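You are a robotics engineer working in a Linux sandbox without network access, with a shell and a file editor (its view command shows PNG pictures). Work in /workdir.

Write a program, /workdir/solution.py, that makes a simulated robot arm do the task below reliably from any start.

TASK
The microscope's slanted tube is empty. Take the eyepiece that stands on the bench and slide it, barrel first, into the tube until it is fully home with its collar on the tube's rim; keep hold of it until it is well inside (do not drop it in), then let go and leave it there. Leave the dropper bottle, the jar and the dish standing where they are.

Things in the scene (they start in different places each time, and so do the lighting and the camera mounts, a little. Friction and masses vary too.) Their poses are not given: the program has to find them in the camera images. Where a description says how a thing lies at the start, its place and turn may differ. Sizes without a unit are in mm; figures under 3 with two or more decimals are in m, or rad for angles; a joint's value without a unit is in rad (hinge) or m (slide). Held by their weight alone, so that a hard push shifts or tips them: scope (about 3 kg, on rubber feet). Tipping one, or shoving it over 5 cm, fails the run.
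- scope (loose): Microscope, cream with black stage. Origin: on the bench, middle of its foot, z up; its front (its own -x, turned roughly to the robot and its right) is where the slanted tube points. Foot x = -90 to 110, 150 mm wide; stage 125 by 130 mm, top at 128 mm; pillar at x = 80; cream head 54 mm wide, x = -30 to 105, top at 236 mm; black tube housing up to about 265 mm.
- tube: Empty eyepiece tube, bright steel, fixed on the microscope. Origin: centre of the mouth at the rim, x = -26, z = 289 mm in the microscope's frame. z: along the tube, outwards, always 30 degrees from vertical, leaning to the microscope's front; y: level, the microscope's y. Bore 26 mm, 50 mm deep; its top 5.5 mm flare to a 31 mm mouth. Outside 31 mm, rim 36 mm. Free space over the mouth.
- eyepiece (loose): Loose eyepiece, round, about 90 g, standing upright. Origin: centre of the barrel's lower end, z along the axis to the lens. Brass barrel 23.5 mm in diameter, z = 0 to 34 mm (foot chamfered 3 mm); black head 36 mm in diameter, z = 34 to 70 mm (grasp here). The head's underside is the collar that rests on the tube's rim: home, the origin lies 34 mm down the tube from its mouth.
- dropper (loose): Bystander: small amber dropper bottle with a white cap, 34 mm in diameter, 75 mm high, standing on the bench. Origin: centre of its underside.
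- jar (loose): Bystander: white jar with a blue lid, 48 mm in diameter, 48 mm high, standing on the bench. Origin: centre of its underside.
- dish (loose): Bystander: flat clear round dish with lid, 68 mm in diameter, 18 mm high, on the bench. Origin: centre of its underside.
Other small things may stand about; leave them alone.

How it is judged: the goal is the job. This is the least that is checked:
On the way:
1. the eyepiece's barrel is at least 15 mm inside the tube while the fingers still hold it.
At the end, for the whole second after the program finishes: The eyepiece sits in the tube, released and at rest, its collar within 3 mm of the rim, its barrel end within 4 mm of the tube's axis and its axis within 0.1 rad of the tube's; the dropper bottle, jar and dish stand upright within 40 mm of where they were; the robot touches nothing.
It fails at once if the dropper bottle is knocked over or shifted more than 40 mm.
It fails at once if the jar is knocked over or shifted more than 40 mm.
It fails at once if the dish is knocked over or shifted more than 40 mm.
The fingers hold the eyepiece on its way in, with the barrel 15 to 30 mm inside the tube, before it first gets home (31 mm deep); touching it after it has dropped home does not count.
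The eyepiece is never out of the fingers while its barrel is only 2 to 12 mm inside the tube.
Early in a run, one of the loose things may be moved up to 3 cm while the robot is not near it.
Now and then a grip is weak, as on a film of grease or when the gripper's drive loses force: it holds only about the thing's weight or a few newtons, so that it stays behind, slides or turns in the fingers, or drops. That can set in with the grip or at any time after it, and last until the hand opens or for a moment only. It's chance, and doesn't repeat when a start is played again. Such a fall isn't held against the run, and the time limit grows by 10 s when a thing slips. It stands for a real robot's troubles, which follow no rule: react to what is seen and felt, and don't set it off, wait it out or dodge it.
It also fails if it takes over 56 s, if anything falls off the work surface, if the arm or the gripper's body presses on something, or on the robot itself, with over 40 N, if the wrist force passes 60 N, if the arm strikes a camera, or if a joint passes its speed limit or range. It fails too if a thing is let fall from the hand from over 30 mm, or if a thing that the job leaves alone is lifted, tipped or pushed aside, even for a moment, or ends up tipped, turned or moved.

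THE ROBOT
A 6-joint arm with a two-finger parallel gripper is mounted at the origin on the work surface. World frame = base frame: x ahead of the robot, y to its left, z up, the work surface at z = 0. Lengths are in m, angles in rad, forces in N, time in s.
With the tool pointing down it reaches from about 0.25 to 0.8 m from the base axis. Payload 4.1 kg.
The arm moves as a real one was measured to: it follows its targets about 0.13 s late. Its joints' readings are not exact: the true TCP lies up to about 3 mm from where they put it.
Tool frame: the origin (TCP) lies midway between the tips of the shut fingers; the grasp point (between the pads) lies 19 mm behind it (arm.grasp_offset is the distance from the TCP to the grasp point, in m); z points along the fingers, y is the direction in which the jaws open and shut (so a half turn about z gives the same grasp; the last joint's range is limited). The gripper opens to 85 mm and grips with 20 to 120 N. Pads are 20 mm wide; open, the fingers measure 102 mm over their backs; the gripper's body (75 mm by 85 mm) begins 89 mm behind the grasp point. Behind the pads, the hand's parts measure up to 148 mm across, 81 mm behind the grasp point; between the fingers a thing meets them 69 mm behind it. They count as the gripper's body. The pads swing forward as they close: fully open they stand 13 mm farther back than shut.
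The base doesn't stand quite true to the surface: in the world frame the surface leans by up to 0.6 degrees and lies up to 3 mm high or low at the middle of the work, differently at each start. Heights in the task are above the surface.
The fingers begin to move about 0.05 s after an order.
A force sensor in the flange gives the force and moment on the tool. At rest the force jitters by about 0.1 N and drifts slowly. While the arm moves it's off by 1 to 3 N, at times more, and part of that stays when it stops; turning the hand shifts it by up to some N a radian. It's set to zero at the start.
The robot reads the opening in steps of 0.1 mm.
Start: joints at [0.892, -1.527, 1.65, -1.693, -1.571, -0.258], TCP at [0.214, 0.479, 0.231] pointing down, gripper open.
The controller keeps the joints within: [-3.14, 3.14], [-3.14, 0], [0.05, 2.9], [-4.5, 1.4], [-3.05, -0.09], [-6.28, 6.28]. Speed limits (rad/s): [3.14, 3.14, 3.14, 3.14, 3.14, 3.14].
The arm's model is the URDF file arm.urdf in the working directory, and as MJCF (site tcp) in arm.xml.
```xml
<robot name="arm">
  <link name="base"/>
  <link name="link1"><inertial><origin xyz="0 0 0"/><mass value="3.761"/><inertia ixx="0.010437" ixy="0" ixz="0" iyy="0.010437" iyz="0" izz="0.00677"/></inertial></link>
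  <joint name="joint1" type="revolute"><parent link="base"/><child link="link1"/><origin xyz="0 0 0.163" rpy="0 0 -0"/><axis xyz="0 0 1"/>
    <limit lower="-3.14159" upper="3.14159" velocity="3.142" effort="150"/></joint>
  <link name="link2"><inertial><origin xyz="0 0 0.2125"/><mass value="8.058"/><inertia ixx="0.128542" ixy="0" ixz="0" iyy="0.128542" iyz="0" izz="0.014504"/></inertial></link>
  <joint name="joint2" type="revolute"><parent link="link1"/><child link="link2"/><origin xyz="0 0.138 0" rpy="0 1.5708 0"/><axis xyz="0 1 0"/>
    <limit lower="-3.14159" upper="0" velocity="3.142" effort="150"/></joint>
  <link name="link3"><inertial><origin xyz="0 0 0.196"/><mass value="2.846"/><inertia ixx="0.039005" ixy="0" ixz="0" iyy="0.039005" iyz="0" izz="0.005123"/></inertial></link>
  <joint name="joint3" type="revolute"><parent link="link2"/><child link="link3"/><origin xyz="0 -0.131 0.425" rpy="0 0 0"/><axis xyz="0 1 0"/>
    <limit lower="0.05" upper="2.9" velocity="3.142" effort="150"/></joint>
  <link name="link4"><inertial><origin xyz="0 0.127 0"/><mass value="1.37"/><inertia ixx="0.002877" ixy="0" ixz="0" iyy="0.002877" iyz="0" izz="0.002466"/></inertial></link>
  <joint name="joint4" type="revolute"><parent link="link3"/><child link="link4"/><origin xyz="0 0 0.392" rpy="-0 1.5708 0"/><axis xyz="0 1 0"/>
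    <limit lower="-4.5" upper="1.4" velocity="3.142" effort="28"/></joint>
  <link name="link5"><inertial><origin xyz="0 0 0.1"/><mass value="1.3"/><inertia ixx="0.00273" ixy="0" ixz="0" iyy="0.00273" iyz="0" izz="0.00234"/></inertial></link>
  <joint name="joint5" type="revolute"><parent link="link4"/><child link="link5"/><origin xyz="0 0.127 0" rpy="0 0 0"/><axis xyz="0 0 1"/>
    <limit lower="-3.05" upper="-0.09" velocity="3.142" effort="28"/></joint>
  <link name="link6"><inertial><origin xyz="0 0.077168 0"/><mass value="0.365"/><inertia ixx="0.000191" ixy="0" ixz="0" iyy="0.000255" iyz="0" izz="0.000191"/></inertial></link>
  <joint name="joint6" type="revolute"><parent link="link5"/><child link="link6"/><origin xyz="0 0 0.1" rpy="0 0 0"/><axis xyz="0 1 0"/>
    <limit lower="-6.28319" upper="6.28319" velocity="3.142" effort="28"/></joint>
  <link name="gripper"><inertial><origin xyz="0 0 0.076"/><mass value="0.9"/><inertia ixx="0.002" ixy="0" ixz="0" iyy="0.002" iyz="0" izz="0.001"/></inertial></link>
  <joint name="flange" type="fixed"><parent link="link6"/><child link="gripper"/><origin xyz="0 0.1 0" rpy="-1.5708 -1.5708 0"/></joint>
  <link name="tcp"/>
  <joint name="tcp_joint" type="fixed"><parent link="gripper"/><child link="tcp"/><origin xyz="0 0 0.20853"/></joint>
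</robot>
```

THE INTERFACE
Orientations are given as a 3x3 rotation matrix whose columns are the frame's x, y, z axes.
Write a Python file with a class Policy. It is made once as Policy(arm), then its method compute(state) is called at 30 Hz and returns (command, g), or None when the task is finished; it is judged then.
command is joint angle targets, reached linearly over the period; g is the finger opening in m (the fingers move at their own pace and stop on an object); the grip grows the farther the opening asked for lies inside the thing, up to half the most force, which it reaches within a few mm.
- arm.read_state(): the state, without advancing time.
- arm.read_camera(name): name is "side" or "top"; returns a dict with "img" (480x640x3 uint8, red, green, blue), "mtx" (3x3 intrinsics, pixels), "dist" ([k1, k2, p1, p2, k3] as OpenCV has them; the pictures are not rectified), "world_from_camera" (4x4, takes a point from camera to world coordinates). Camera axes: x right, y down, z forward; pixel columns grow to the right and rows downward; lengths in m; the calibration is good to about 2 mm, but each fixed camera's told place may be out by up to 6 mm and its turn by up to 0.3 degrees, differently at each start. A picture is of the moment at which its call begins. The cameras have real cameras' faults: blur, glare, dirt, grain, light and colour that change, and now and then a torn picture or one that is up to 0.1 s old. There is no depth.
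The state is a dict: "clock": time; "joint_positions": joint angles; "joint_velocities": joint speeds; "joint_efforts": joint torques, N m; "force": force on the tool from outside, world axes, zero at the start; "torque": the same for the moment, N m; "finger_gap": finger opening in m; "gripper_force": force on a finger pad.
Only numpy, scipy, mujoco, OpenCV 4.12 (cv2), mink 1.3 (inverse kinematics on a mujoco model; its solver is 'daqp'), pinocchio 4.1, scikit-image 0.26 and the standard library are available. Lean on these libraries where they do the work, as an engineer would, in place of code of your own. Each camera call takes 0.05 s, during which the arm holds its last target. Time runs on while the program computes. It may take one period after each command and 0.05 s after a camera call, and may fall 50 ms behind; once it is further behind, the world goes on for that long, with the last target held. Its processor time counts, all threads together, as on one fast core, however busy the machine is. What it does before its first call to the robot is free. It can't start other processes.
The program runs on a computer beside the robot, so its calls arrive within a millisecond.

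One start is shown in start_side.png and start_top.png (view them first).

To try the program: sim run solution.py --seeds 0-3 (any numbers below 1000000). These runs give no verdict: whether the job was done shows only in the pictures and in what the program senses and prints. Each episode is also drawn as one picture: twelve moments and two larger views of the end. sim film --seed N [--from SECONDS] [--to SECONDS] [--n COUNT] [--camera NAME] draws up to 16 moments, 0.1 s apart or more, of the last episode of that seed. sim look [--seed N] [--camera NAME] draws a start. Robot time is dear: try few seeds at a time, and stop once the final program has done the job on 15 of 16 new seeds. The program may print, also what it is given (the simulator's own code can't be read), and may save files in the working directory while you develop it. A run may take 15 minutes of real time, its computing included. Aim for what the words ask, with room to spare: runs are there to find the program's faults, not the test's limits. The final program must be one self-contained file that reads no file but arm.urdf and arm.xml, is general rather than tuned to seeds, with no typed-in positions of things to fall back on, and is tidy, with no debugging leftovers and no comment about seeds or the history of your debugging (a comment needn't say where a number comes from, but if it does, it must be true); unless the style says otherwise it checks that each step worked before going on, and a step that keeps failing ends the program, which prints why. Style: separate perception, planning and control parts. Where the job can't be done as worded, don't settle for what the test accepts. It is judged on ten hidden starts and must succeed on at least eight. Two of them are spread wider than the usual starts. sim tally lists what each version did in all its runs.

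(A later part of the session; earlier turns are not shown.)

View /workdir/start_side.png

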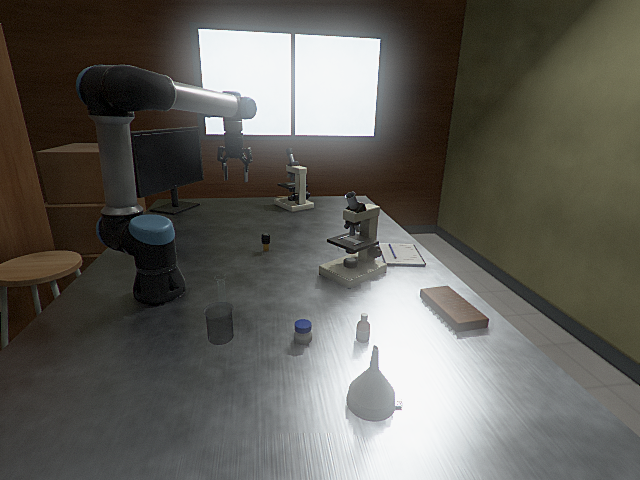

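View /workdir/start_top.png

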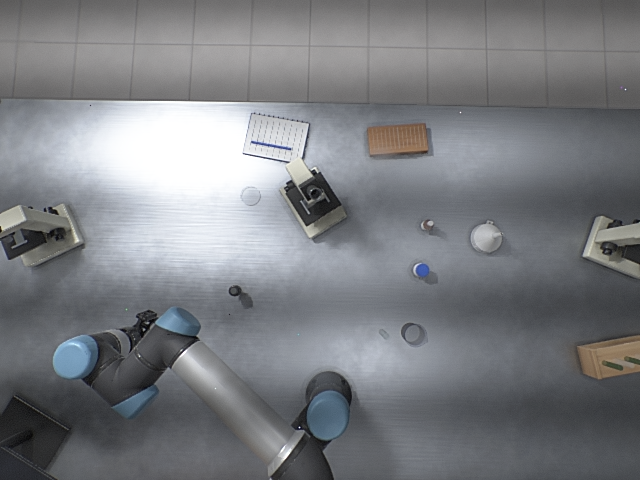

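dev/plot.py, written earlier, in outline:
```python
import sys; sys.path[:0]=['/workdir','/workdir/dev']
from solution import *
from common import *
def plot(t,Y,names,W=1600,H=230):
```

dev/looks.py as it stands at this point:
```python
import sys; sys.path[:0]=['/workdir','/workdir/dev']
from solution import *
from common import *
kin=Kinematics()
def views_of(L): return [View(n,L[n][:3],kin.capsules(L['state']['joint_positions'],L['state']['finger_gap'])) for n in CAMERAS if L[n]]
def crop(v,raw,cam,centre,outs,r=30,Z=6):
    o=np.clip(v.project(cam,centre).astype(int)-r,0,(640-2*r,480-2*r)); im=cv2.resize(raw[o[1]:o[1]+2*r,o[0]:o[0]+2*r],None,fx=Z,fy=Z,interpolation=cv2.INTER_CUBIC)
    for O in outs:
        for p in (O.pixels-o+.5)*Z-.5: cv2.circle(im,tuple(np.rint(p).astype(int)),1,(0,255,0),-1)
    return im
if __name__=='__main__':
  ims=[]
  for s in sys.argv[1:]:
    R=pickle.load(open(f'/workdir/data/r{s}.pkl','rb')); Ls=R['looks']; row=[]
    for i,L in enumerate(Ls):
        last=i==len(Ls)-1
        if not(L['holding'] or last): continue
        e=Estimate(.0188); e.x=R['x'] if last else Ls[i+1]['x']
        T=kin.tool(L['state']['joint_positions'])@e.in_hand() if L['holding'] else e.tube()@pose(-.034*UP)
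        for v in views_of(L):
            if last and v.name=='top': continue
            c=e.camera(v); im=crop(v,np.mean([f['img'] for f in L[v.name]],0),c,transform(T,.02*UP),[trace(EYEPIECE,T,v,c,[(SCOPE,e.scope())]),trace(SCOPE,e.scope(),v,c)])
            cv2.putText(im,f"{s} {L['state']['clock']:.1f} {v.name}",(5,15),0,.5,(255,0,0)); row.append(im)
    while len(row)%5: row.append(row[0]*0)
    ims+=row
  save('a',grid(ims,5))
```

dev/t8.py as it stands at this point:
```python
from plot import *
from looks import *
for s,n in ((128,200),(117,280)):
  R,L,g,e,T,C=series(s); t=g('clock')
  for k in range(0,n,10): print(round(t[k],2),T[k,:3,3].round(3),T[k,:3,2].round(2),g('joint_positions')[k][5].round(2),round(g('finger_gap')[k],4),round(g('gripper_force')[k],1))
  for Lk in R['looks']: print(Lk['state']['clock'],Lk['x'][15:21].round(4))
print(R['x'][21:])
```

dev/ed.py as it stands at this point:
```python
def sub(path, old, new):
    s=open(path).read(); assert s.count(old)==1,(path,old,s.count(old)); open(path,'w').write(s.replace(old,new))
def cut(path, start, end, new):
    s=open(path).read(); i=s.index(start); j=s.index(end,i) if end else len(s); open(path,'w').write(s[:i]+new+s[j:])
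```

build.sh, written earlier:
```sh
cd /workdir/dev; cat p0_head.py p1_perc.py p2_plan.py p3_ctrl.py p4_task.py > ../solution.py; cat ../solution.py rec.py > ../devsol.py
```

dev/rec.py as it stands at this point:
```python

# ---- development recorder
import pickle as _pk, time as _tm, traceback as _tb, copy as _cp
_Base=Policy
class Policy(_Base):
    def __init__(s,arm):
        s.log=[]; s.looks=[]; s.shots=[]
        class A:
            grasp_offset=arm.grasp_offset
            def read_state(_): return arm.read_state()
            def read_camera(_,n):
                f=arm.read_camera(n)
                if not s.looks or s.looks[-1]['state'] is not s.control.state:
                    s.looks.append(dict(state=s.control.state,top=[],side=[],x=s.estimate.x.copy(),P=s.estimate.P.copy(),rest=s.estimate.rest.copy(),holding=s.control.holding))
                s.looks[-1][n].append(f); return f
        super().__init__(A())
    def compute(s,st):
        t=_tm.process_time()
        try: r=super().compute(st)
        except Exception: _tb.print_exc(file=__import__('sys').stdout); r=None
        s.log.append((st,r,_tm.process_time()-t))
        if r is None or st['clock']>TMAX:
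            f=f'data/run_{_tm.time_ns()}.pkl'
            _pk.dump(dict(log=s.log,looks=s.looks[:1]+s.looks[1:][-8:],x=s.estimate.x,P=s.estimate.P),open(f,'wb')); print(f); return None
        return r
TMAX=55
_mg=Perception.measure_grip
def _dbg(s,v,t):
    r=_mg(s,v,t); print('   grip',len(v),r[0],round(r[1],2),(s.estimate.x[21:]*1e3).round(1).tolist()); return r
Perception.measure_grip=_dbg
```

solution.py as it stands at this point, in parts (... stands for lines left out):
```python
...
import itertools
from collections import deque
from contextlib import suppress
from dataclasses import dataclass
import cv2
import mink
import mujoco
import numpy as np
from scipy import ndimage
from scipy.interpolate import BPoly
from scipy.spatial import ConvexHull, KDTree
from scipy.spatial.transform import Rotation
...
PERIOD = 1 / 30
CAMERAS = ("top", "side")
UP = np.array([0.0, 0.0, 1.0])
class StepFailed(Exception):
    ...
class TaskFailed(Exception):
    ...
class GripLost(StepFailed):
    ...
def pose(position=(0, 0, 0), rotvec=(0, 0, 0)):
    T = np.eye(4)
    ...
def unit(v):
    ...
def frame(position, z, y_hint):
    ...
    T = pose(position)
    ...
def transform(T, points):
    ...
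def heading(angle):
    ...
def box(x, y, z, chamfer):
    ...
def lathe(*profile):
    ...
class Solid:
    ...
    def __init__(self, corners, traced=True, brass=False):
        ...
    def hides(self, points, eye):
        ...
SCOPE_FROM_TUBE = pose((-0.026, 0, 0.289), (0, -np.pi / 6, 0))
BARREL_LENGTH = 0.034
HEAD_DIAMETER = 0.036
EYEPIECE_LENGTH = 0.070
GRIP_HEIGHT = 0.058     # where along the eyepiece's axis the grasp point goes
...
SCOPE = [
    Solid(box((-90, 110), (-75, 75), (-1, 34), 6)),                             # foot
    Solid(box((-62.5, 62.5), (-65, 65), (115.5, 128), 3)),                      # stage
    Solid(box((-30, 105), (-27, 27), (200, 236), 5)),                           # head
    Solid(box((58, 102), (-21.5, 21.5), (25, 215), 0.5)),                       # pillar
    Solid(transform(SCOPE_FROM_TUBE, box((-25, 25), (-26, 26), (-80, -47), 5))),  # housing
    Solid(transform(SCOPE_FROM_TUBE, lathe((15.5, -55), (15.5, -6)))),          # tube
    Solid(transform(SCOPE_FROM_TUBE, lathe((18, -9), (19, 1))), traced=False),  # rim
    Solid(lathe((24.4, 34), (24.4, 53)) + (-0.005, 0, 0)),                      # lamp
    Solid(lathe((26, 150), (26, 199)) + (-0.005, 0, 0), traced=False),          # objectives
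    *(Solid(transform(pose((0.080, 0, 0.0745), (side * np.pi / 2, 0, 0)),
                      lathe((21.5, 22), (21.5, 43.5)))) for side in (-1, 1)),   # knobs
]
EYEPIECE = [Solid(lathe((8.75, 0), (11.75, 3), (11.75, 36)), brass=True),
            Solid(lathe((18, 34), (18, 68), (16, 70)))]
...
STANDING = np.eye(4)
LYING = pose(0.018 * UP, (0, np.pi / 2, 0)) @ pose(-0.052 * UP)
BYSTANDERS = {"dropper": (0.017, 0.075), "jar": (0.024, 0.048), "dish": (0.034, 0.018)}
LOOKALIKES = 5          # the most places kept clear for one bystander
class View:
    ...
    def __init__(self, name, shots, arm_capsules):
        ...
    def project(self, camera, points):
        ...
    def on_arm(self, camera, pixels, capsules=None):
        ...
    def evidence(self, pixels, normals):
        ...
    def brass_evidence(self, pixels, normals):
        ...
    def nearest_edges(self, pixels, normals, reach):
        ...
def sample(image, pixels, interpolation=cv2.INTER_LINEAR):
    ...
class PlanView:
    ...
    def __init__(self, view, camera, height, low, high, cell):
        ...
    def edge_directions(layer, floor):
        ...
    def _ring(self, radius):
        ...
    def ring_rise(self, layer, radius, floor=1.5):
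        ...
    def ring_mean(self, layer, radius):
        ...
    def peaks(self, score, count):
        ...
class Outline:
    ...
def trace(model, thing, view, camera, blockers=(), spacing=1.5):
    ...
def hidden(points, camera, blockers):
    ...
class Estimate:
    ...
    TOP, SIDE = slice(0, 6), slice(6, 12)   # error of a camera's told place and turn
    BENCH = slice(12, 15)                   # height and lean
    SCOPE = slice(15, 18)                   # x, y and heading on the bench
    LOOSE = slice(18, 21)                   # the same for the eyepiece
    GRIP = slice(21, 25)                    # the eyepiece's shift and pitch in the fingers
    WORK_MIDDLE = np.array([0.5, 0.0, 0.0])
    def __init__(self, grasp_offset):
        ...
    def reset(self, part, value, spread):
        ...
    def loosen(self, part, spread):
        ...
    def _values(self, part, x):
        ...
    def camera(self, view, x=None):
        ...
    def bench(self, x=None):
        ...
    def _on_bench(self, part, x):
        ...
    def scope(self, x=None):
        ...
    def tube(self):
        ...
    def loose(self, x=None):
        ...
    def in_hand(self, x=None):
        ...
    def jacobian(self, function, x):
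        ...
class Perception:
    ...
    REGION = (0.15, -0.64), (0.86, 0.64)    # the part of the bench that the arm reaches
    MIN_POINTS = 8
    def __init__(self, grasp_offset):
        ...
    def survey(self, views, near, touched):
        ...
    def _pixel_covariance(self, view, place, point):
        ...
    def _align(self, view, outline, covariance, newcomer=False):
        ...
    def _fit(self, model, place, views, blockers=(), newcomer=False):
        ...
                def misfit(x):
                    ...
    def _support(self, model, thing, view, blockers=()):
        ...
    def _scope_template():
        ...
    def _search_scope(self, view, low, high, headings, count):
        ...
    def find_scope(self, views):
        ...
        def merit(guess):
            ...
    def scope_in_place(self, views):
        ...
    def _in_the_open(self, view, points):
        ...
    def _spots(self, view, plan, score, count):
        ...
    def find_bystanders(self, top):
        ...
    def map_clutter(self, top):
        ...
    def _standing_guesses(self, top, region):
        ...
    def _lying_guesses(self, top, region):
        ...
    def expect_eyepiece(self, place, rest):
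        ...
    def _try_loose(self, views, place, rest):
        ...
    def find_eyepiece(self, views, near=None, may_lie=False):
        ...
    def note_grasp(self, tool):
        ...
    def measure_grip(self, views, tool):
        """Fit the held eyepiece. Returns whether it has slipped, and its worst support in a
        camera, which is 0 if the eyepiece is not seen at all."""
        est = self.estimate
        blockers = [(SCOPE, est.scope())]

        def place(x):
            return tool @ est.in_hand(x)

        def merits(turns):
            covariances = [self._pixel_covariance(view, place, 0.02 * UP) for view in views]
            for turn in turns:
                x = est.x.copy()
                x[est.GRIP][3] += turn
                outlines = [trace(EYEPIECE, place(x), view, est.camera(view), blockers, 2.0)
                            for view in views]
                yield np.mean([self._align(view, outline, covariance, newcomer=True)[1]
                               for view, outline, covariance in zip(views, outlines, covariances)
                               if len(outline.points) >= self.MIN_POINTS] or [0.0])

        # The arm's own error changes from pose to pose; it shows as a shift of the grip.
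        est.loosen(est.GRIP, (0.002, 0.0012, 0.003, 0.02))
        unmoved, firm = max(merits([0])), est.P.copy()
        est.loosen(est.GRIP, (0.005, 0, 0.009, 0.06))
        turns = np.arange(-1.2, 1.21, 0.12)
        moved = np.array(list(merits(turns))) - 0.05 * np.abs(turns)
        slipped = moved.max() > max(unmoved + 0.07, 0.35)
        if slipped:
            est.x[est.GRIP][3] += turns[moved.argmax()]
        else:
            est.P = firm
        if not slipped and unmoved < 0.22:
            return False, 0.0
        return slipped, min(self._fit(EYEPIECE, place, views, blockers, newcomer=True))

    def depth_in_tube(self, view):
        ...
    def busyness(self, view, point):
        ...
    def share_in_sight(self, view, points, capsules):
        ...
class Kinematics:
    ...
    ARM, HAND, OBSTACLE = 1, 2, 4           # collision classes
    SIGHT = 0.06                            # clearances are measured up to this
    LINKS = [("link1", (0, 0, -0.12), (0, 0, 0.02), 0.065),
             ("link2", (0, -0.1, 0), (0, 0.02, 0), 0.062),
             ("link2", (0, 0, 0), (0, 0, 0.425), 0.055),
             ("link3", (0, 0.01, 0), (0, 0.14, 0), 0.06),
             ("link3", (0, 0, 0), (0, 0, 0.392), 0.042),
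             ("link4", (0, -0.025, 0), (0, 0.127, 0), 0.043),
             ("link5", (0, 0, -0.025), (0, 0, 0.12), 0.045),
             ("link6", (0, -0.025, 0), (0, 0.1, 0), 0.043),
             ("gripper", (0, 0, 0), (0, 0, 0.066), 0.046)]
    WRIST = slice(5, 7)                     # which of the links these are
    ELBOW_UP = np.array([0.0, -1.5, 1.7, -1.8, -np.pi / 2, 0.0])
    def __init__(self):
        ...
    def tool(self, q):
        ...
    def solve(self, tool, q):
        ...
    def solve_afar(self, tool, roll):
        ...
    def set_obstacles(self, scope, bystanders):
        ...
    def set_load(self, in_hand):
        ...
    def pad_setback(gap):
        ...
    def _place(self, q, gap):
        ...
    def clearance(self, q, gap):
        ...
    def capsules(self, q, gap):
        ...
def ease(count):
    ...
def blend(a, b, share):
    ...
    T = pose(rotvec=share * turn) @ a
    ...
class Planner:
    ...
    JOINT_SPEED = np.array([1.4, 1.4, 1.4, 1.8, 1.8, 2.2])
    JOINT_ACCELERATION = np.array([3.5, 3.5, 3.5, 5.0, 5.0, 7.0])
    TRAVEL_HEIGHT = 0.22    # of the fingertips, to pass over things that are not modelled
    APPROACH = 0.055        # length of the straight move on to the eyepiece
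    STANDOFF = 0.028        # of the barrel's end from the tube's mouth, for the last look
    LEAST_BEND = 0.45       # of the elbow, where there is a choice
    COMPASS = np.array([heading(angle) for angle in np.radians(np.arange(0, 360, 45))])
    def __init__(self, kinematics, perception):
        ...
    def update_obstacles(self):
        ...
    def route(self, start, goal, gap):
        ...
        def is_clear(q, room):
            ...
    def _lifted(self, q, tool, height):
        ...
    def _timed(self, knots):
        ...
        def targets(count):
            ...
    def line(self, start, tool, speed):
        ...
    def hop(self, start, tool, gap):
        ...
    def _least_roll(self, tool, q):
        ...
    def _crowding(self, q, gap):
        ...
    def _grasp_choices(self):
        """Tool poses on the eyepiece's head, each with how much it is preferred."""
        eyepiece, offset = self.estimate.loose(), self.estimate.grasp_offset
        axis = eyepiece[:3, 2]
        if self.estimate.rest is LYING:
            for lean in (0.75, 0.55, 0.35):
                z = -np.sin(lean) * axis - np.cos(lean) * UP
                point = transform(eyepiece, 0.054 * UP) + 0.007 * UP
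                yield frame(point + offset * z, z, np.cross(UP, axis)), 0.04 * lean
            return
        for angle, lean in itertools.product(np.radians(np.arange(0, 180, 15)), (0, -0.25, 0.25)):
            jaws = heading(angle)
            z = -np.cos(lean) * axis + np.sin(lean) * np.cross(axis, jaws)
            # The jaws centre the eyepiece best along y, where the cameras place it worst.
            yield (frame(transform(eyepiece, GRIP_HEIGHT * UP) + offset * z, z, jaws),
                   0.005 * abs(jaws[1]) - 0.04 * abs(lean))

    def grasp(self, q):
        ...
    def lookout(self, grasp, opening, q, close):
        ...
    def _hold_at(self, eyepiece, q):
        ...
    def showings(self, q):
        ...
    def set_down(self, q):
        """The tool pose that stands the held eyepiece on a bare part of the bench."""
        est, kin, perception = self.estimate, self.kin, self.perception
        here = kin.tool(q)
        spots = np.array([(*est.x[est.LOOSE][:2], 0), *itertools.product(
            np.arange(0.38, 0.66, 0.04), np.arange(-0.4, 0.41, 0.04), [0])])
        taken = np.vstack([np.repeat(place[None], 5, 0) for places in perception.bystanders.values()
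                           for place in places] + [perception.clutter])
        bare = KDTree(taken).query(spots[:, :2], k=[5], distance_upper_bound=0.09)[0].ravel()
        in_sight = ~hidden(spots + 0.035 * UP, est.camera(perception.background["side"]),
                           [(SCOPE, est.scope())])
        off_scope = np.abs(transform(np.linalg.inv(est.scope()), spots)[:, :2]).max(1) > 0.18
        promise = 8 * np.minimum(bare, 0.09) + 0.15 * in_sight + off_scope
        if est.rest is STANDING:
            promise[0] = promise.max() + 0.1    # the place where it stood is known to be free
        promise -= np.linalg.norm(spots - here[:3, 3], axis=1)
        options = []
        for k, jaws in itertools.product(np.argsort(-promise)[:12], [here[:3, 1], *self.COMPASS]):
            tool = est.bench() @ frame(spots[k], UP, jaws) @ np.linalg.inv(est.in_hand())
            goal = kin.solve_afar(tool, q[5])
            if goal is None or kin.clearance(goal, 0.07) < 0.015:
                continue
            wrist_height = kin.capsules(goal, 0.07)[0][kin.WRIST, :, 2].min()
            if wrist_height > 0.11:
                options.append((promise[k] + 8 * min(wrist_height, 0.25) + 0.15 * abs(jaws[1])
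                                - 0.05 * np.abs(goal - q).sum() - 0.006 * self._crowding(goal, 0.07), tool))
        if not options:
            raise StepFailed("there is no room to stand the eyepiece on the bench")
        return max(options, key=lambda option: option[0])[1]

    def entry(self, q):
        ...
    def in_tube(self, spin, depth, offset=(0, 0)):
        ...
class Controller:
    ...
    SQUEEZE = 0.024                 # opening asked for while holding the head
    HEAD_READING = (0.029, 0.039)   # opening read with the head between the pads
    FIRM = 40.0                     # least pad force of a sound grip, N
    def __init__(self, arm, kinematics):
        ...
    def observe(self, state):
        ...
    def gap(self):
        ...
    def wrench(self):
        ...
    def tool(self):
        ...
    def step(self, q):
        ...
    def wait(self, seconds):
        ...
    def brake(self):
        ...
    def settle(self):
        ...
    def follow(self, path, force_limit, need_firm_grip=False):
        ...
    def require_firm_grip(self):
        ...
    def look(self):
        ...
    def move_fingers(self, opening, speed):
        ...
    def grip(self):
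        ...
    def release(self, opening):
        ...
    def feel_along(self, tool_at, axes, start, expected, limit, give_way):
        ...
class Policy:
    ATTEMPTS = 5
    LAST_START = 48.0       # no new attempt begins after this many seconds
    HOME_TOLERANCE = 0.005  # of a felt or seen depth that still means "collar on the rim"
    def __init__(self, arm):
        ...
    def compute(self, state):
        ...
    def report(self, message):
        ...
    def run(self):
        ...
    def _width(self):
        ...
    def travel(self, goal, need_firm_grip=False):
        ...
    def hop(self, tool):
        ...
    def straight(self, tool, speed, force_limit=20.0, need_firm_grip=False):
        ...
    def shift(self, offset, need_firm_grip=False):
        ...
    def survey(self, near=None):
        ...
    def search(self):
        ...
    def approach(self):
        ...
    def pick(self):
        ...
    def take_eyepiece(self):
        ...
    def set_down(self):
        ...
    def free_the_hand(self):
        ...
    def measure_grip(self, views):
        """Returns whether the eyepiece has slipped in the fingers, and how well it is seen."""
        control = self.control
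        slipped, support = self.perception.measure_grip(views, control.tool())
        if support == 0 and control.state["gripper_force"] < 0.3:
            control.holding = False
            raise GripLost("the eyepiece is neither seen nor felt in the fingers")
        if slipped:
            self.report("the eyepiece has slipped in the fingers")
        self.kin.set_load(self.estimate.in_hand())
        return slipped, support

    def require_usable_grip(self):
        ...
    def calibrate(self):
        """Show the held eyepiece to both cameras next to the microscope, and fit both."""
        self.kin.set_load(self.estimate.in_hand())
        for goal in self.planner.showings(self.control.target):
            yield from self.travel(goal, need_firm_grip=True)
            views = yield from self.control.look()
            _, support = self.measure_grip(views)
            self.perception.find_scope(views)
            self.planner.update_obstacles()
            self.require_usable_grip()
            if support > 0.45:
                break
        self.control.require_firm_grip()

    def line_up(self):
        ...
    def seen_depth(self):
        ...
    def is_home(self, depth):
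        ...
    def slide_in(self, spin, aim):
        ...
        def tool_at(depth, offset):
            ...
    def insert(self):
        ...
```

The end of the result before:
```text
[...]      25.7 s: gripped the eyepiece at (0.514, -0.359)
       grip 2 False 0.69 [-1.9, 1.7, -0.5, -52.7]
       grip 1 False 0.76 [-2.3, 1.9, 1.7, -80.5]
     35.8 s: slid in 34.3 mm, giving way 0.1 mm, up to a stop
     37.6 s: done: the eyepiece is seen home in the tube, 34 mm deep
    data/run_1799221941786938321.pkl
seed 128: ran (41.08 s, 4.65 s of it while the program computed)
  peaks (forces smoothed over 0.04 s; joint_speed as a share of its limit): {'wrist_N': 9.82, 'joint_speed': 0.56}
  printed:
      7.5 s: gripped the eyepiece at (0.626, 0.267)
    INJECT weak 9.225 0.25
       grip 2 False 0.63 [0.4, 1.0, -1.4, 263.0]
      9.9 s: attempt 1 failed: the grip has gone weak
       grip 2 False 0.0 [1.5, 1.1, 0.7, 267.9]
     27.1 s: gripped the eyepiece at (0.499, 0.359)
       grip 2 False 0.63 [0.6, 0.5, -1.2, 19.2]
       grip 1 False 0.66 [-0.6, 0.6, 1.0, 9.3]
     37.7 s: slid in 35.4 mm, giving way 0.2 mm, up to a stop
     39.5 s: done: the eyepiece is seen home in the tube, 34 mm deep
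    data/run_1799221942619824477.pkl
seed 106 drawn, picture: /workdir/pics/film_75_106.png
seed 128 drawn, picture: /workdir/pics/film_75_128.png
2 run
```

```bash
cd /workdir; cat > dev/t8.py <<'E'
from plot import *
from looks import *
R=pickle.load(open('data/r117.pkl','rb')); Ls=R['looks']; P=Perception(.0188); pl=Planner(kin,P); e=P.estimate
P.survey(views_of(Ls[0]),None,False); P.first_place=e.x[18:20].copy(); V=views_of(Ls[-1]); print(P.survey(V,None,True),e.x[15:21],e.rest is LYING,P.bystanders); pl.update_obstacles()
q=Ls[-1]['state']['joint_positions']
for tool,pr in pl._grasp_choices():
    tool,goal=pl._least_roll(tool,q); 
    if goal is None: print('unreach'); continue
    for op in (.074,.058,.05):
        c=kin.clearance(goal,op); k=kin.data.contact.dist.argmin(); print(round(pr,3),op,round(c,4),[kin.model.body(kin.model.geom_bodyid[g]).name for g in kin.data.contact.geom[k]])
save('c',grid([crop(v,np.mean([f['img'] for f in Ls[-1][v.name]],0),e.camera(v),e.loose()[:3,3],[trace(EYEPIECE,e.loose(),v,e.camera(v))],r=50,Z=6) for v in V],2))
E
python dev/t8.py
```

View /workdir/pics/c.png

```text
True [ 0.59486917  0.00331634  0.58725244  0.53004711 -0.1397307   1.64068183] True {'dropper': [array([0.5925, 0.315 ])], 'jar': [array([ 0.3925, -0.26  ])], 'dish': [array([ 0.2025, -0.27  ]), array([0.425, 0.27 ]), array([0.215, 0.195]), array([ 0.5175, -0.5025]), array([0.8  , 0.135])]}
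0.03 0.074 -0.0248 ['gripper', 'scope']
0.03 0.058 -0.0248 ['gripper', 'scope']
0.03 0.05 -0.0248 ['gripper', 'scope']
0.022 0.074 -0.0204 ['link5', 'scope']
0.022 0.058 -0.0204 ['link5', 'scope']
0.022 0.05 -0.0204 ['link5', 'scope']
0.014 0.074 -0.0111 ['link5', 'scope']
0.014 0.058 -0.0111 ['link5', 'scope']
0.014 0.05 -0.0111 ['link5', 'scope']
```

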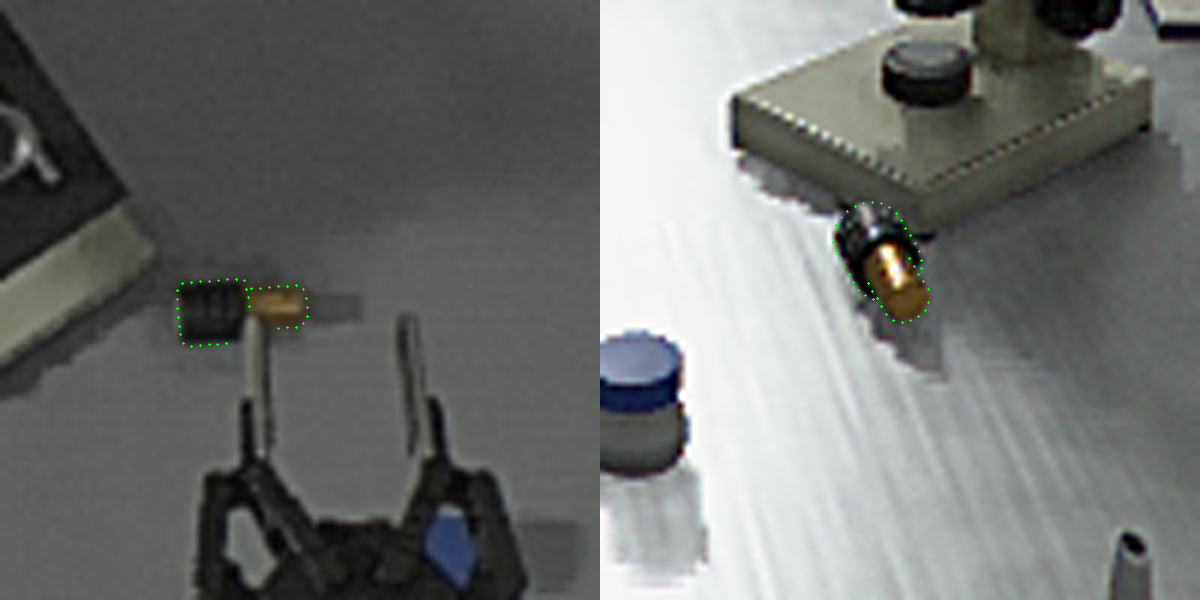

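```bash
cd /workdir/dev; python - <<'E'
from ed import *
p='p2_plan.py'
sub(p,'for lean in (0.75, 0.55, 0.35):','for lean in (0.75, 0.55, 0.35, 0.18):')
sub(p,'if wrist_height > 0.11:','if wrist_height > 0.08:')
p='p1_perc.py'
sub(p,'''        """Fit the held eyepiece. Returns whether it has slipped, and its worst support in a
        camera, which is 0 if the eyepiece is not seen at all."""''','''        """Fit the held eyepiece, allowing that it may have slid or turned in the fingers.

        Returns whether it has, and the support in each view (none if it is not seen at all).
        """''')
sub(p,'return False, 0.0','return False, []')
sub(p,'return slipped, min(self._fit(EYEPIECE, place, views, blockers, newcomer=True))','return slipped, self._fit(EYEPIECE, place, views, blockers, newcomer=True)')
p='p4_task.py'
sub(p,'if support == 0 and','if not support and')
sub(p,'if support > 0.45:','if min(support, default=0) > 0.45:')
sub('rec.py','round(r[1],2)','np.round(r[1],2)')
E
sh build.sh; cd ..; cat >> dev/t8.py <<'E'
g,op=pl.grasp(q); lo=pl.lookout(g,op,q,False); pl.route(q,lo,op); r=pl.hop(lo,pose(.055*UP)@g,op); P.note_grasp(g); kin.set_load(e.in_hand()); sd=pl.set_down(r[-1]); r2=pl.hop(r[-1],pose(.025*UP)@sd,.033); print(sd.round(2),len(r2),min((kin.capsules(x,.033)[0][3:,:,2]-kin.capsules(x,.033)[1][3:,None]).min() for x in r2))
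E
python dev/t8.py | tail -8; sed -n '575,1290p' solution.py
```

```text
0.014 0.05 -0.0111 ['link5', 'scope']
0.007 0.074 0.016 ['gripper', 'scope']
0.007 0.058 0.016 ['gripper', 'scope']
0.007 0.05 0.016 ['gripper', 'scope']
[[-0.13  0.71 -0.69  0.41]
 [ 0.12  0.71  0.7  -0.07]
 [ 0.98  0.   -0.18  0.05]
 [ 0.    0.    0.    1.  ]] 101 0.054253161502184996
        inner, edge, outer = (flat.ring_rise(flat.grey, radius, 0.7) for radius in (0.030, 0.034, 0.038))
        dish = np.maximum(np.abs(edge), 0.8 * (outer - inner))      # a pale disc or a dark line
        taken = [est.x[est.LOOSE][:2]]
        for name, plan, score, least, slack in (("dropper", body, dropper, 0.7, 0.15),
                                                ("jar", body, jar, 0.6, 0.15),
                                                ("dish", flat, dish, 0.5, 0.4)):
            found = [(score[c], plan.points[c][:2]) for c in self._spots(top, plan, score, 12)]
            found = [(value, place) for value, place in found if value > least and
                     np.linalg.norm(place - taken, axis=1).min() > BYSTANDERS[name][0] + 0.015]
            if name in self.bystanders:
                self.bystanders[name] = [
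                    next((new for _, new in found if np.linalg.norm(new - old) < 0.038), old)
                    for old in self.bystanders[name]]
            else:
                self.bystanders[name] = [place for value, place in found[:LOOKALIKES]
                                         if value > found[0][0] - slack]
            taken += self.bystanders[name][:1]

    def map_clutter(self, top):
        """Note every place that does not look like bare bench; shadows count too."""
        plan = PlanView(top, self.estimate.camera(top), 0.045, *self.REGION, 0.005)
        colour = cv2.GaussianBlur(plan.colour, (0, 0), 0.6)
        bench = cv2.medianBlur(np.clip(colour, 0, 255).astype(np.uint8), 31)
        odd = plan.points[np.abs(colour - bench).max(2) > 11]
        self.clutter = odd[self._in_the_open(top, odd), :2]

    def _standing_guesses(self, top, region):
        """From above, the upright eyepiece is a dark, colourless ring round a paler lens."""
        plan = PlanView(top, self.estimate.camera(top), 0.064, *region, 0.002)
        tint = sum(np.maximum(plan.ring_mean(layer, 0.012) - plan.ring_mean(layer, 0.030), 0)
                   for layer in (plan.red, plan.blue))
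        whiteness = plan.ring_mean(plan.grey, 0.004) - plan.ring_mean(plan.grey, 0.030)
        score = (plan.ring_rise(plan.grey, 0.0185) - 0.9 * plan.ring_rise(plan.grey, 0.0105)
                 - np.minimum(tint / 20, 0.6) - np.clip(whiteness / 60, 0, 0.5))
        return [(score[cell], (*plan.points[cell][:2], 0.0), STANDING)
                for cell in self._spots(top, plan, score, 6)]

    def _lying_guesses(self, top, region):
        """From above, the fallen eyepiece is a dark square with a yellow stub."""
        plan = PlanView(top, self.estimate.camera(top), 0.018, *region, 0.003)
        gx, gy = plan.edge_directions(plan.grey, 2.0)
        yellow = plan.colour[..., 0] - plan.colour[..., 2]
        x, y = np.mgrid[-22:23, -22:23] * plan.cell
        headings = np.radians(np.arange(0, 360, 15))
        scores = []
        for angle in headings:
            u = x * np.cos(angle) + y * np.sin(angle)
            v = np.abs(y * np.cos(angle) - x * np.sin(angle))
            head = np.clip((0.018 - np.maximum(np.abs(u), v)) / plan.cell + 0.5, 0, 1)
            hx, hy = np.gradient(-head)
            darker = (cv2.filter2D(gx, -1, hx) + cv2.filter2D(gy, -1, hy)) / np.hypot(hx, hy).sum()
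            barrel = (np.abs(u + 0.035) < 0.015) & (v < 0.010)
            around = (np.abs(u + 0.025) < 0.038) & (v < 0.026) & ((np.abs(u + 0.035) > 0.02) | (v > 0.015))
            yellower = cv2.filter2D(yellow, -1, barrel / barrel.sum() - around / around.sum())
            scores.append(darker + 0.7 * yellower / (np.abs(yellower) + 12))
        scores = np.array(scores)
        best = scores.max(0)
        return [(best[i, j], (*plan.points[i, j, :2], headings[scores[:, i, j].argmax()]), LYING)
                for i, j in self._spots(top, plan, best, 6)]

    def expect_eyepiece(self, place, rest):
        self.estimate.rest = rest
        self.estimate.reset(Estimate.LOOSE, place, (0.003, 0.003, 0.15))

    def _try_loose(self, views, place, rest):
        """Put the loose eyepiece at a place and tell how well that suits the pictures."""
        est = self.estimate
        self.expect_eyepiece(place, rest)
        # Anywhere but at its first place, the eyepiece must be new to the pictures.
        newcomer = self.first_place is not None and np.linalg.norm(self.first_place - place[:2]) > 0.06
        total = 0
        for view in views:
            outline = trace(EYEPIECE, est.loose(), view, est.camera(view), [(SCOPE, est.scope())])
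            covariance = self._pixel_covariance(view, est.loose, 0.045 * UP)
            total += outline.share * (self._align(view, outline, covariance, newcomer)[1] - 0.3)
        return total

    def find_eyepiece(self, views, near=None, may_lie=False):
        """Look for the eyepiece on the bench, everywhere or near a place; True if found."""
        est, top = self.estimate, views[0]
        region = self.REGION if near is None else (near - 0.11, near + 0.11)
        guesses = self._standing_guesses(top, region)
        if may_lie:
            guesses += self._lying_guesses(top, region)
        last = est.x[est.LOOSE].copy(), est.rest
        merits = [score + self._try_loose(views, place, rest) for score, place, rest in guesses]
        if max(merits, default=0) < (1.25 if may_lie else 1.0):
            self.expect_eyepiece(*last)
            return False
        self.expect_eyepiece(*guesses[np.argmax(merits)][1:])
        self._fit(EYEPIECE, est.loose, views, [(SCOPE, est.scope())])
        return True

    # The eyepiece in the hand and in the tube

    def note_grasp(self, tool):
        """Start the estimate of the grip from how the loose eyepiece stood to the tool."""
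        est = self.estimate
        if self.first_place is None:
            self.first_place = est.x[est.LOOSE][:2].copy()
        held = np.linalg.inv(tool) @ est.loose()
        x, _, z = transform(held, GRIP_HEIGHT * UP) + est.grasp_offset * UP
        pitch = np.arctan2(-held[0, 2], -held[2, 2])
        est.reset(est.GRIP, (x, 0, z, pitch), (0.004, 0.0005, 0.003, 0.03))

    def measure_grip(self, views, tool):
        """Fit the held eyepiece, allowing that it may have slid or turned in the fingers.

        Returns whether it has, and the support in each view (none if it is not seen at all).
        """
        est = self.estimate
        blockers = [(SCOPE, est.scope())]

        def place(x):
            return tool @ est.in_hand(x)

        def merits(turns):
            covariances = [self._pixel_covariance(view, place, 0.02 * UP) for view in views]
            for turn in turns:
                x = est.x.copy()
                x[est.GRIP][3] += turn
                outlines = [trace(EYEPIECE, place(x), view, est.camera(view), blockers, 2.0)
                            for view in views]
                yield np.mean([self._align(view, outline, covariance, newcomer=True)[1]
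                               for view, outline, covariance in zip(views, outlines, covariances)
                               if len(outline.points) >= self.MIN_POINTS] or [0.0])

        # The arm's own error changes from pose to pose; it shows as a shift of the grip.
        est.loosen(est.GRIP, (0.002, 0.0012, 0.003, 0.02))
        unmoved, firm = max(merits([0])), est.P.copy()
        est.loosen(est.GRIP, (0.005, 0, 0.009, 0.06))
        turns = np.arange(-1.2, 1.21, 0.12)
        moved = np.array(list(merits(turns))) - 0.05 * np.abs(turns)
        slipped = moved.max() > max(unmoved + 0.07, 0.35)
        if slipped:
            est.x[est.GRIP][3] += turns[moved.argmax()]
        else:
            est.P = firm
        if not slipped and unmoved < 0.22:
            return False, []
        return slipped, self._fit(EYEPIECE, place, views, blockers, newcomer=True)

    def depth_in_tube(self, view):
        """How far down the tube the barrel's end is seen to be, or None if the tube is empty."""
        est = self.estimate
        depths = np.arange(0.004, BARREL_LENGTH + 0.013, 0.002)
        heads = [trace(EYEPIECE[1:], est.tube() @ pose(-depth * UP), view, est.camera(view))
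                 for depth in depths]
        merits = np.array([self._align(view, head, 0.1 * np.eye(2), newcomer=True)[1] for head in heads])
        if merits.max() < 0.25:
            return None
        return np.average(depths, weights=np.maximum(merits - 0.85 * merits.max(), 0))

    # What the planner needs to know about the pictures

    def busyness(self, view, point):
        """How much detail lies around a point in a picture, from 0 to 1."""
        pixel = view.project(self.estimate.camera(view), point)
        around = pixel + np.mgrid[-14:15, -14:15].transpose(1, 2, 0)
        strength = np.sqrt(sum((sample(g, around) ** 2).mean(2) for g in view.gradient))
        brightness = sample(view.image, around).mean()
        return float((strength / (strength + 10)).mean() + np.clip(1 - brightness / 70, 0, 1))

    def share_in_sight(self, view, points, capsules):
        """The share of the points that an arm with these capsules would leave in sight."""
        camera = self.estimate.camera(view)
        return 1 - view.on_arm(camera, view.project(camera, points), capsules).mean()


# --------------------------------------------------------------------------------------
# Planning
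# --------------------------------------------------------------------------------------

class Kinematics:
    """The arm's kinematics, and a collision model of the arm and what stands around it."""

    ARM, HAND, OBSTACLE = 1, 2, 4           # collision classes
    SIGHT = 0.06                            # clearances are measured up to this
    LINKS = [("link1", (0, 0, -0.12), (0, 0, 0.02), 0.065),
             ("link2", (0, -0.1, 0), (0, 0.02, 0), 0.062),
             ("link2", (0, 0, 0), (0, 0, 0.425), 0.055),
             ("link3", (0, 0.01, 0), (0, 0.14, 0), 0.06),
             ("link3", (0, 0, 0), (0, 0, 0.392), 0.042),
             ("link4", (0, -0.025, 0), (0, 0.127, 0), 0.043),
             ("link5", (0, 0, -0.025), (0, 0, 0.12), 0.045),
             ("link6", (0, -0.025, 0), (0, 0.1, 0), 0.043),
             ("gripper", (0, 0, 0), (0, 0, 0.066), 0.046)]
    WRIST = slice(5, 7)                     # which of the links these are
    ELBOW_UP = np.array([0.0, -1.5, 1.7, -1.8, -np.pi / 2, 0.0])

    def __init__(self):
        spec = mujoco.MjSpec.from_file("arm.xml")
        capsule = mujoco.mjtGeom.mjGEOM_CAPSULE
        for body, a, b, radius in self.LINKS:
            spec.body(body).add_geom(type=capsule, fromto=a + b, size=(radius, 0, 0),
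                                     contype=self.HAND if body == "gripper" else self.ARM,
                                     conaffinity=self.HAND if body in ("link1", "link2", "link3") else 0)
        for side in (-1, 1):
            spec.body("gripper").add_geom(type=capsule, size=(0.02, 0, 0), contype=self.HAND, conaffinity=0,
                                          fromto=(0, side * 0.02, 0.08, 0, side * 0.054, 0.11))
            finger = spec.body("gripper").add_body(name=f"finger{side}")
            finger.add_geom(type=capsule, size=(0.015, 0, 0), contype=self.HAND, conaffinity=0,
                            fromto=(0, side * 0.016, -0.085, 0, side * 0.012, -0.052))
            for x in (-0.005, 0.005):
                finger.add_geom(type=capsule, size=(0.0055, 0, 0), contype=self.HAND, conaffinity=0,
                                fromto=(x, side * 0.0045, -0.045, x, side * 0.0045, -0.005))
        spec.body("gripper").add_body(name="load").add_geom(
            name="load", type=capsule, size=(0.018, 0, 0), fromto=(0, 0, 0.014, 0, 0, 0.056),
            contype=self.HAND, conaffinity=0)
        obstacle = dict(contype=0, conaffinity=self.ARM | self.HAND)
        scope = spec.worldbody.add_body(name="scope", mocap=True, pos=(0, 0, -2))
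        for k, solid in enumerate(SCOPE):
            spec.add_mesh(name=f"scope{k}", uservert=solid.corners.ravel())
            scope.add_geom(type=mujoco.mjtGeom.mjGEOM_MESH, meshname=f"scope{k}", **obstacle)
        for (name, (radius, height)), k in itertools.product(BYSTANDERS.items(), range(LOOKALIKES)):
            spec.worldbody.add_body(name=f"{name}{k}", mocap=True, pos=(0, 0, -2)).add_geom(
                type=mujoco.mjtGeom.mjGEOM_CYLINDER, size=(radius, height / 2, 0),
                pos=(0, 0, height / 2), **obstacle)
        for geom in spec.geoms:
            geom.margin = self.SIGHT if geom.contype else 0
        spec.option.disableflags |= mujoco.mjtDisableBit.mjDSBL_MIDPHASE
        self.model = spec.compile()
        self.model.body_sameframe[:] = 0
        self.data = mujoco.MjData(self.model)
        self.tcp_height = self.model.site("tcp").pos[2]
        self.arm_geoms = np.array([g for g in np.flatnonzero(self.model.geom_contype)
                                   if g != self.model.geom("load").id])
        self.configuration = mink.Configuration(mujoco.MjModel.from_xml_path("arm.xml"))
        self.task = mink.FrameTask("tcp", "site", position_cost=1.0, orientation_cost=0.3,
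                                   lm_damping=0.05)
        self.limits = [mink.ConfigurationLimit(self.configuration.model)]
        self.set_load(None)

    def tool(self, q):
        self.configuration.update(q)
        return self.configuration.get_transform_frame_to_world("tcp", "site").as_matrix()

    def solve(self, tool, q):
        """Joint angles near q that put the tool at a pose, or None."""
        self.configuration.update(q)
        self.task.set_target(mink.SE3.from_matrix(tool))
        for _ in range(40):
            if np.linalg.norm(self.task.compute_error(self.configuration)) < 2e-5:
                return self.configuration.q
            step = mink.solve_ik(self.configuration, [self.task], 1.0, "daqp", 1e-8,
                                 limits=self.limits)
            self.configuration.integrate_inplace(step / max(1, np.abs(step).max() / 0.6), 1.0)
        return None

    def solve_afar(self, tool, roll):
        """Elbow-up joint angles for a pose, with the last joint within half a turn of roll."""
        q = self.ELBOW_UP.copy()
        q[0] = np.arctan2(tool[1, 3], tool[0, 3]) - 0.3
        x_axis = self.tool(q)[:3, :3].T @ tool[:3, 0]
        q[5] = np.arctan2(x_axis[1], x_axis[0])
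        q = self.solve(tool, q)
        if q is not None:
            q[5] -= 2 * np.pi * np.rint((q[5] - roll) / (2 * np.pi))
            q[5] -= 2 * np.pi * np.trunc(q[5] / 6.0)
        return q

    def set_obstacles(self, scope, bystanders):
        places = {f"{name}{k}": pose((*place, 0))
                  for name, spots in bystanders.items() for k, place in enumerate(spots)}
< truncated lines 273-433 >
....capsules(q, gap)
        first = self.kin.WRIST.start
        centres, radii = ends[first:].reshape(-1, 3), np.repeat(radii[first:], 2)
        lowness = np.clip(1 - (centres[:, 2] - radii) / self.TRAVEL_HEIGHT, 0, 1) ** 2
        clutter = self.perception.clutter
        clutter = clutter[np.linalg.norm(clutter - centres[-1, :2], axis=1) < 0.45]
        under = np.linalg.norm(clutter[:, None] - centres[:, :2], axis=2) < radii + 0.012
        return (under * lowness).max(1).sum()

    def _grasp_choices(self):
        """Tool poses on the eyepiece's head, each with how much it is preferred."""
        eyepiece, offset = self.estimate.loose(), self.estimate.grasp_offset
        axis = eyepiece[:3, 2]
        if self.estimate.rest is LYING:
            for lean in (0.75, 0.55, 0.35, 0.18):
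                z = -np.sin(lean) * axis - np.cos(lean) * UP
                point = transform(eyepiece, 0.054 * UP) + 0.007 * UP
                yield frame(point + offset * z, z, np.cross(UP, axis)), 0.04 * lean
            return
        for angle, lean in itertools.product(np.radians(np.arange(0, 180, 15)), (0, -0.25, 0.25)):
            jaws = heading(angle)
            z = -np.cos(lean) * axis + np.sin(lean) * np.cross(axis, jaws)
            # The jaws centre the eyepiece best along y, where the cameras place it worst.
            yield (frame(transform(eyepiece, GRIP_HEIGHT * UP) + offset * z, z, jaws),
                   0.005 * abs(jaws[1]) - 0.04 * abs(lean))

    def grasp(self, q):
        """The tool pose and the opening for taking the eyepiece with most room."""
        kin = self.kin
        options = []
        for tool, preference in self._grasp_choices():
            tool, goal = self._least_roll(tool, q)
            if goal is None:
                continue
            approach = [goal] + [kin.solve(pose(rise * UP) @ tool, goal) for rise in (0.04, 0.09)]
            if any(step is None for step in approach):
                continue
            for opening in (0.074, 0.058):
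                room = min(kin.clearance(step, opening) for step in approach)
                merit = (min(room, 0.02) + 0.4 * min(room, 0.045) + preference + 0.7 * opening
                         - 0.00005 * self._crowding(goal, opening) - 0.001 * abs(goal[5] - q[5]))
                if room > 0.003:
                    options.append((merit, tool, opening))
        if not options:
            raise StepFailed("the hand has no room to reach the eyepiece")
        return max(options, key=lambda option: option[0])[1:]

    def lookout(self, grasp, opening, q, close):
        """Joint angles with the fingers over the eyepiece and the arm not hiding it.

        The closer the hand, the less time the eyepiece has to move before it is gripped.
        """
        perception, top = self.perception, self.perception.background["top"]
        head = transform(self.estimate.loose(), 0.055 * UP)
        neighbours = [(*place, 0.05) for name in ("dropper", "jar")
                      for place in perception.bystanders[name] if np.linalg.norm(place - head[:2]) < 0.13]
        sights = [(head + 0.023 * self.COMPASS, 2.0), (np.array([head, *neighbours]), 0.3),
                  (head + 0.05 * self.COMPASS, 0.3 if close else 2.0)]
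        upright = frame((*head[:2], 0), -UP, grasp[:3, 1])
        # Each stance: distance to one side, height of the lowest fingertip corner, lean.
        stances = [(0.07, 0.15, 0.45), (0.12, 0.23, 0.3), (0.2, 0.28, 0.2)]
        if close:
            stances += [(0, 0.092, 0.3), (0.01, 0.092, 0.5), (0.03, 0.092, 0.5), (0.05, 0.11, 0.5)]
        corners = np.array(list(itertools.product((-0.01, 0.01), (-0.046, 0.046),
                                                  [-self.kin.pad_setback(opening)])))
        options = []
        for (away, height, lean), direction in itertools.product(stances, self.COMPASS):
            tool = pose(rotvec=lean * np.cross(UP, direction)) @ upright
            offset = away * direction + (height - (corners @ tool[2, :3]).min()) * UP
            tool[:3, 3] = upright[:3, 3] + offset
            goal = self.kin.solve_afar(tool, q[5])
            if goal is None or goal[2] < self.LEAST_BEND or self.kin.clearance(goal, opening) < 0.036:
                continue
            capsules = self.kin.capsules(goal, opening)
            merit = (sum(weight * perception.share_in_sight(top, points, capsules)
                         for points, weight in sights)
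                     - 8 * np.linalg.norm(offset) * (1 if close else 0.3) - 0.1 * lean
                     - 0.02 * np.abs(goal - q).sum() - 0.002 * self._crowding(goal, opening))
            options.append((merit, goal))
        if not options:
            raise StepFailed("there is no place from which to look at the eyepiece")
        return max(options, key=lambda option: option[0])[1]

    def _hold_at(self, eyepiece, q):
        """Joint angles that hold the eyepiece at a pose, or at that pose turned half round."""
        options = []
        for spin in (0, np.pi):
            T = eyepiece @ pose(rotvec=spin * UP)
            goal = self.kin.solve_afar(T @ np.linalg.inv(self.estimate.in_hand()), q[5])
            if goal is not None:
                options.append((np.abs(goal - q).sum(), T, goal))
        return [option[1:] for option in sorted(options, key=lambda option: option[0])]

    def showings(self, q):
        """Joint angles that show the held barrel to both cameras beside the tube, best first."""
        est, perception = self.estimate, self.perception
        top = perception.background["top"]
        mouth = est.tube()[:3, 3]
        scope = transform(est.scope(), np.vstack([s.corners.mean(0) for s in SCOPE]))
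        side = 1 if self.kin.tool(q)[1, 3] > mouth[1] else -1
        axis = (-np.sin(1.1), 0, np.cos(1.1))
        options = []
        for x, y, z in itertools.product((0.53, 0.61), (0.15, 0.21, 0.27), (0.22, 0.27)):
            tip = np.array([x, mouth[1] + side * y, z])
            for T, goal in self._hold_at(frame(tip, axis, (0, 1, 0)), q):
                if self.kin.clearance(goal, HEAD_DIAMETER) < 0.045:
                    continue
                barrel = transform(T, np.outer((0, 0.015, 0.03), UP))
                capsules = self.kin.capsules(goal, HEAD_DIAMETER)
                merit = (perception.share_in_sight(top, scope, capsules)
                         - 1.5 * np.linalg.norm(tip - mouth) - 0.03 * np.abs(goal - q).sum()
                         - 0.02 * self._crowding(goal, HEAD_DIAMETER))
                for view in perception.background.values():
                    merit += 2 * perception.share_in_sight(view, barrel, capsules)
                    merit -= 2 * hidden(barrel, est.camera(view), [(SCOPE, est.scope())]).mean()
                    merit -= perception.busyness(view, barrel[1])
                options.append((merit, tip, goal))
        if not options:
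            raise StepFailed("there is no place to show the eyepiece to the cameras")
        options.sort(key=lambda option: -option[0])
        _, first, best = options[0]
        return [best] + [goal for _, tip, goal in options
                         if np.linalg.norm((tip - first)[:2]) > 0.07 and abs(goal[5] - best[5]) < 1][:1]

    def set_down(self, q):
        """The tool pose that stands the held eyepiece on a bare part of the bench."""
        est, kin, perception = self.estimate, self.kin, self.perception
        here = kin.tool(q)
        spots = np.array([(*est.x[est.LOOSE][:2], 0), *itertools.product(
            np.arange(0.38, 0.66, 0.04), np.arange(-0.4, 0.41, 0.04), [0])])
        taken = np.vstack([np.repeat(place[None], 5, 0) for places in perception.bystanders.values()
                           for place in places] + [perception.clutter])
        bare = KDTree(taken).query(spots[:, :2], k=[5], distance_upper_bound=0.09)[0].ravel()
        in_sight = ~hidden(spots + 0.035 * UP, est.camera(perception.background["side"]),
                           [(SCOPE, est.scope())])
        off_scope = np.abs(transform(np.linalg.inv(est.scope()), spots)[:, :2]).max(1) > 0.18
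        promise = 8 * np.minimum(bare, 0.09) + 0.15 * in_sight + off_scope
        if est.rest is STANDING:
            promise[0] = promise.max() + 0.1    # the place where it stood is known to be free
        promise -= np.linalg.norm(spots - here[:3, 3], axis=1)
        options = []
        for k, jaws in itertools.product(np.argsort(-promise)[:12], [here[:3, 1], *self.COMPASS]):
            tool = est.bench() @ frame(spots[k], UP, jaws) @ np.linalg.inv(est.in_hand())
            goal = kin.solve_afar(tool, q[5])
            if goal is None or kin.clearance(goal, 0.07) < 0.015:
                continue
            wrist_height = kin.capsules(goal, 0.07)[0][kin.WRIST, :, 2].min()
            if wrist_height > 0.08:
                options.append((promise[k] + 8 * min(wrist_height, 0.25) + 0.15 * abs(jaws[1])
                                - 0.05 * np.abs(goal - q).sum() - 0.006 * self._crowding(goal, 0.07), tool))
        if not options:
            raise StepFailed("there is no room to stand the eyepiece on the bench")
        return max(options, key=lambda option: option[0])[1]

    def entry(self, q):
        """The eyepiece's spin about the tube's axis, and joint angles outside the mouth."""
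        tube = self.estimate.tube()
        outside = frame(transform(tube, self.STANDOFF * UP), tube[:3, 2], (0, 1, 0))
        for T, goal in self._hold_at(outside, q):
            if self.kin.clearance(goal, HEAD_DIAMETER) > 0.012:
                return Rotation.from_matrix(tube[:3, :3].T @ T[:3, :3]).as_rotvec()[2], goal
        raise StepFailed("the arm cannot line the eyepiece up with the tube")

    def in_tube(self, spin, depth, offset=(0, 0)):
        """The tool pose that has the barrel's end `depth` down the tube."""
        est = self.estimate
        return est.tube() @ pose((*offset, -depth), spin * UP) @ np.linalg.inv(est.in_hand())


# --------------------------------------------------------------------------------------
# Control
# --------------------------------------------------------------------------------------

class Controller:
    """Motions, written as generators that yield one command per period."""

    SQUEEZE = 0.024                 # opening asked for while holding the head
    HEAD_READING = (0.029, 0.039)   # opening read with the head between the pads
    FIRM = 40.0                     # least pad force of a sound grip, N

    def __init__(self, arm, kinematics):
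        self.arm = arm
        self.kin = kinematics
        self.state = None
        self.target = None
        self.velocity = np.zeros(6)
        self.opening = 0.085
        self.holding = False
        self.weak_for = 0.0

    def observe(self, state):
        self.state = state
        if self.target is None:
            self.target = np.array(state["joint_positions"])

    @property
    def gap(self):
        return self.state["finger_gap"]

    @property
    def wrench(self):
        return np.array([self.state["force"], self.state["torque"]])

    def tool(self):
        return self.kin.tool(self.state["joint_positions"])

    def step(self, q):
        if q is None:
            raise StepFailed("the hand's next pose is out of reach")
        self.velocity, self.target = q - self.target, q
        yield q, self.opening
        weak = self.holding and self.state["gripper_force"] < self.FIRM
        self.weak_for = self.weak_for + PERIOD if weak else 0.0
        if self.holding and self.gap < self.HEAD_READING[0]:
            self.holding = False
            raise GripLost("the eyepiece slipped out of the fingers")

    def wait(self, seconds):
        for _ in range(round(seconds / PERIOD)):
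            yield from self.step(self.target)

    def brake(self):
        velocity = self.velocity
        for share in (0.8, 0.6, 0.4, 0.2, 0):
            yield from self.step(self.target + share * velocity)

    def settle(self):
        """Wait until the arm has stood still for as long as a picture can be old."""
        for _ in range(20):
            yield from self.step(self.target)
            if np.abs(self.state["joint_velocities"]).max() < 0.01:
                break
        yield from self.wait(0.1)

    def follow(self, path, force_limit, need_firm_grip=False):
        """Run through joint targets. The sensor's zero wanders, so only a quick rise is a touch."""
        recent = deque(maxlen=8)
        for q in path:
            recent.append(self.wrench[0])
            yield from self.step(q)
            if np.linalg.norm(self.wrench[0] - recent[0]) > force_limit:
                self.velocity = np.zeros(6)
                self.target = np.array(self.state["joint_positions"])
                raise StepFailed("the hand ran into something")
            if need_firm_grip:
                self.require_firm_grip()

    def require_firm_grip(self):
        if self.weak_for > 0.3:
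            raise StepFailed("the grip has gone weak")

    def look(self):
        yield from self.settle()
        capsules = self.kin.capsules(self.state["joint_positions"], self.gap)
        shots = [[self.arm.read_camera(name) for name in CAMERAS] for _ in range(3)]
        return [View(name, series, capsules) for name, series in zip(CAMERAS, zip(*shots))]

    def move_fingers(self, opening, speed):
        count = int(abs(opening - self.opening) / (speed * PERIOD)) + 1
        for value in np.linspace(self.opening, opening, count + 1)[1:]:
            self.opening = float(value)
            yield from self.step(self.target)

    def grip(self):
        """Close on the head; True if the grip is firm."""
        yield from self.move_fingers(self.SQUEEZE, 0.055)
        yield from self.wait(0.2)
        if not self.HEAD_READING[0] < self.gap < self.HEAD_READING[1]:
            raise StepFailed("the fingers did not close on the eyepiece's head")
        self.holding = self.state["gripper_force"] > self.FIRM
        return self.holding

    def release(self, opening):
        self.holding = False
        self.opening = max(self.opening, min(self.gap - 0.003, opening))
        if self.opening < 0.042:
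            yield from self.move_fingers(0.042, 0.04)
        yield from self.move_fingers(opening, 0.12)
        yield from self.wait(0.15)

    def feel_along(self, tool_at, axes, start, expected, limit, give_way):
        """Advance along -z of `axes` until something stops the load, pressing with a few N.

        tool_at(depth, offset) is the tool pose for a depth and a sideways offset. The advance
        slows near the depths in `expected` and ends at `limit` in any case. With give_way the
        hand yields to sideways forces. Returns whether it was stopped, the depth and the offset.
        """
        push, lever = 6.0, self.kin.tcp_height + 0.025
        yield from self.settle()
        zero = 0
        for _ in range(4):
            yield from self.step(self.target)
```

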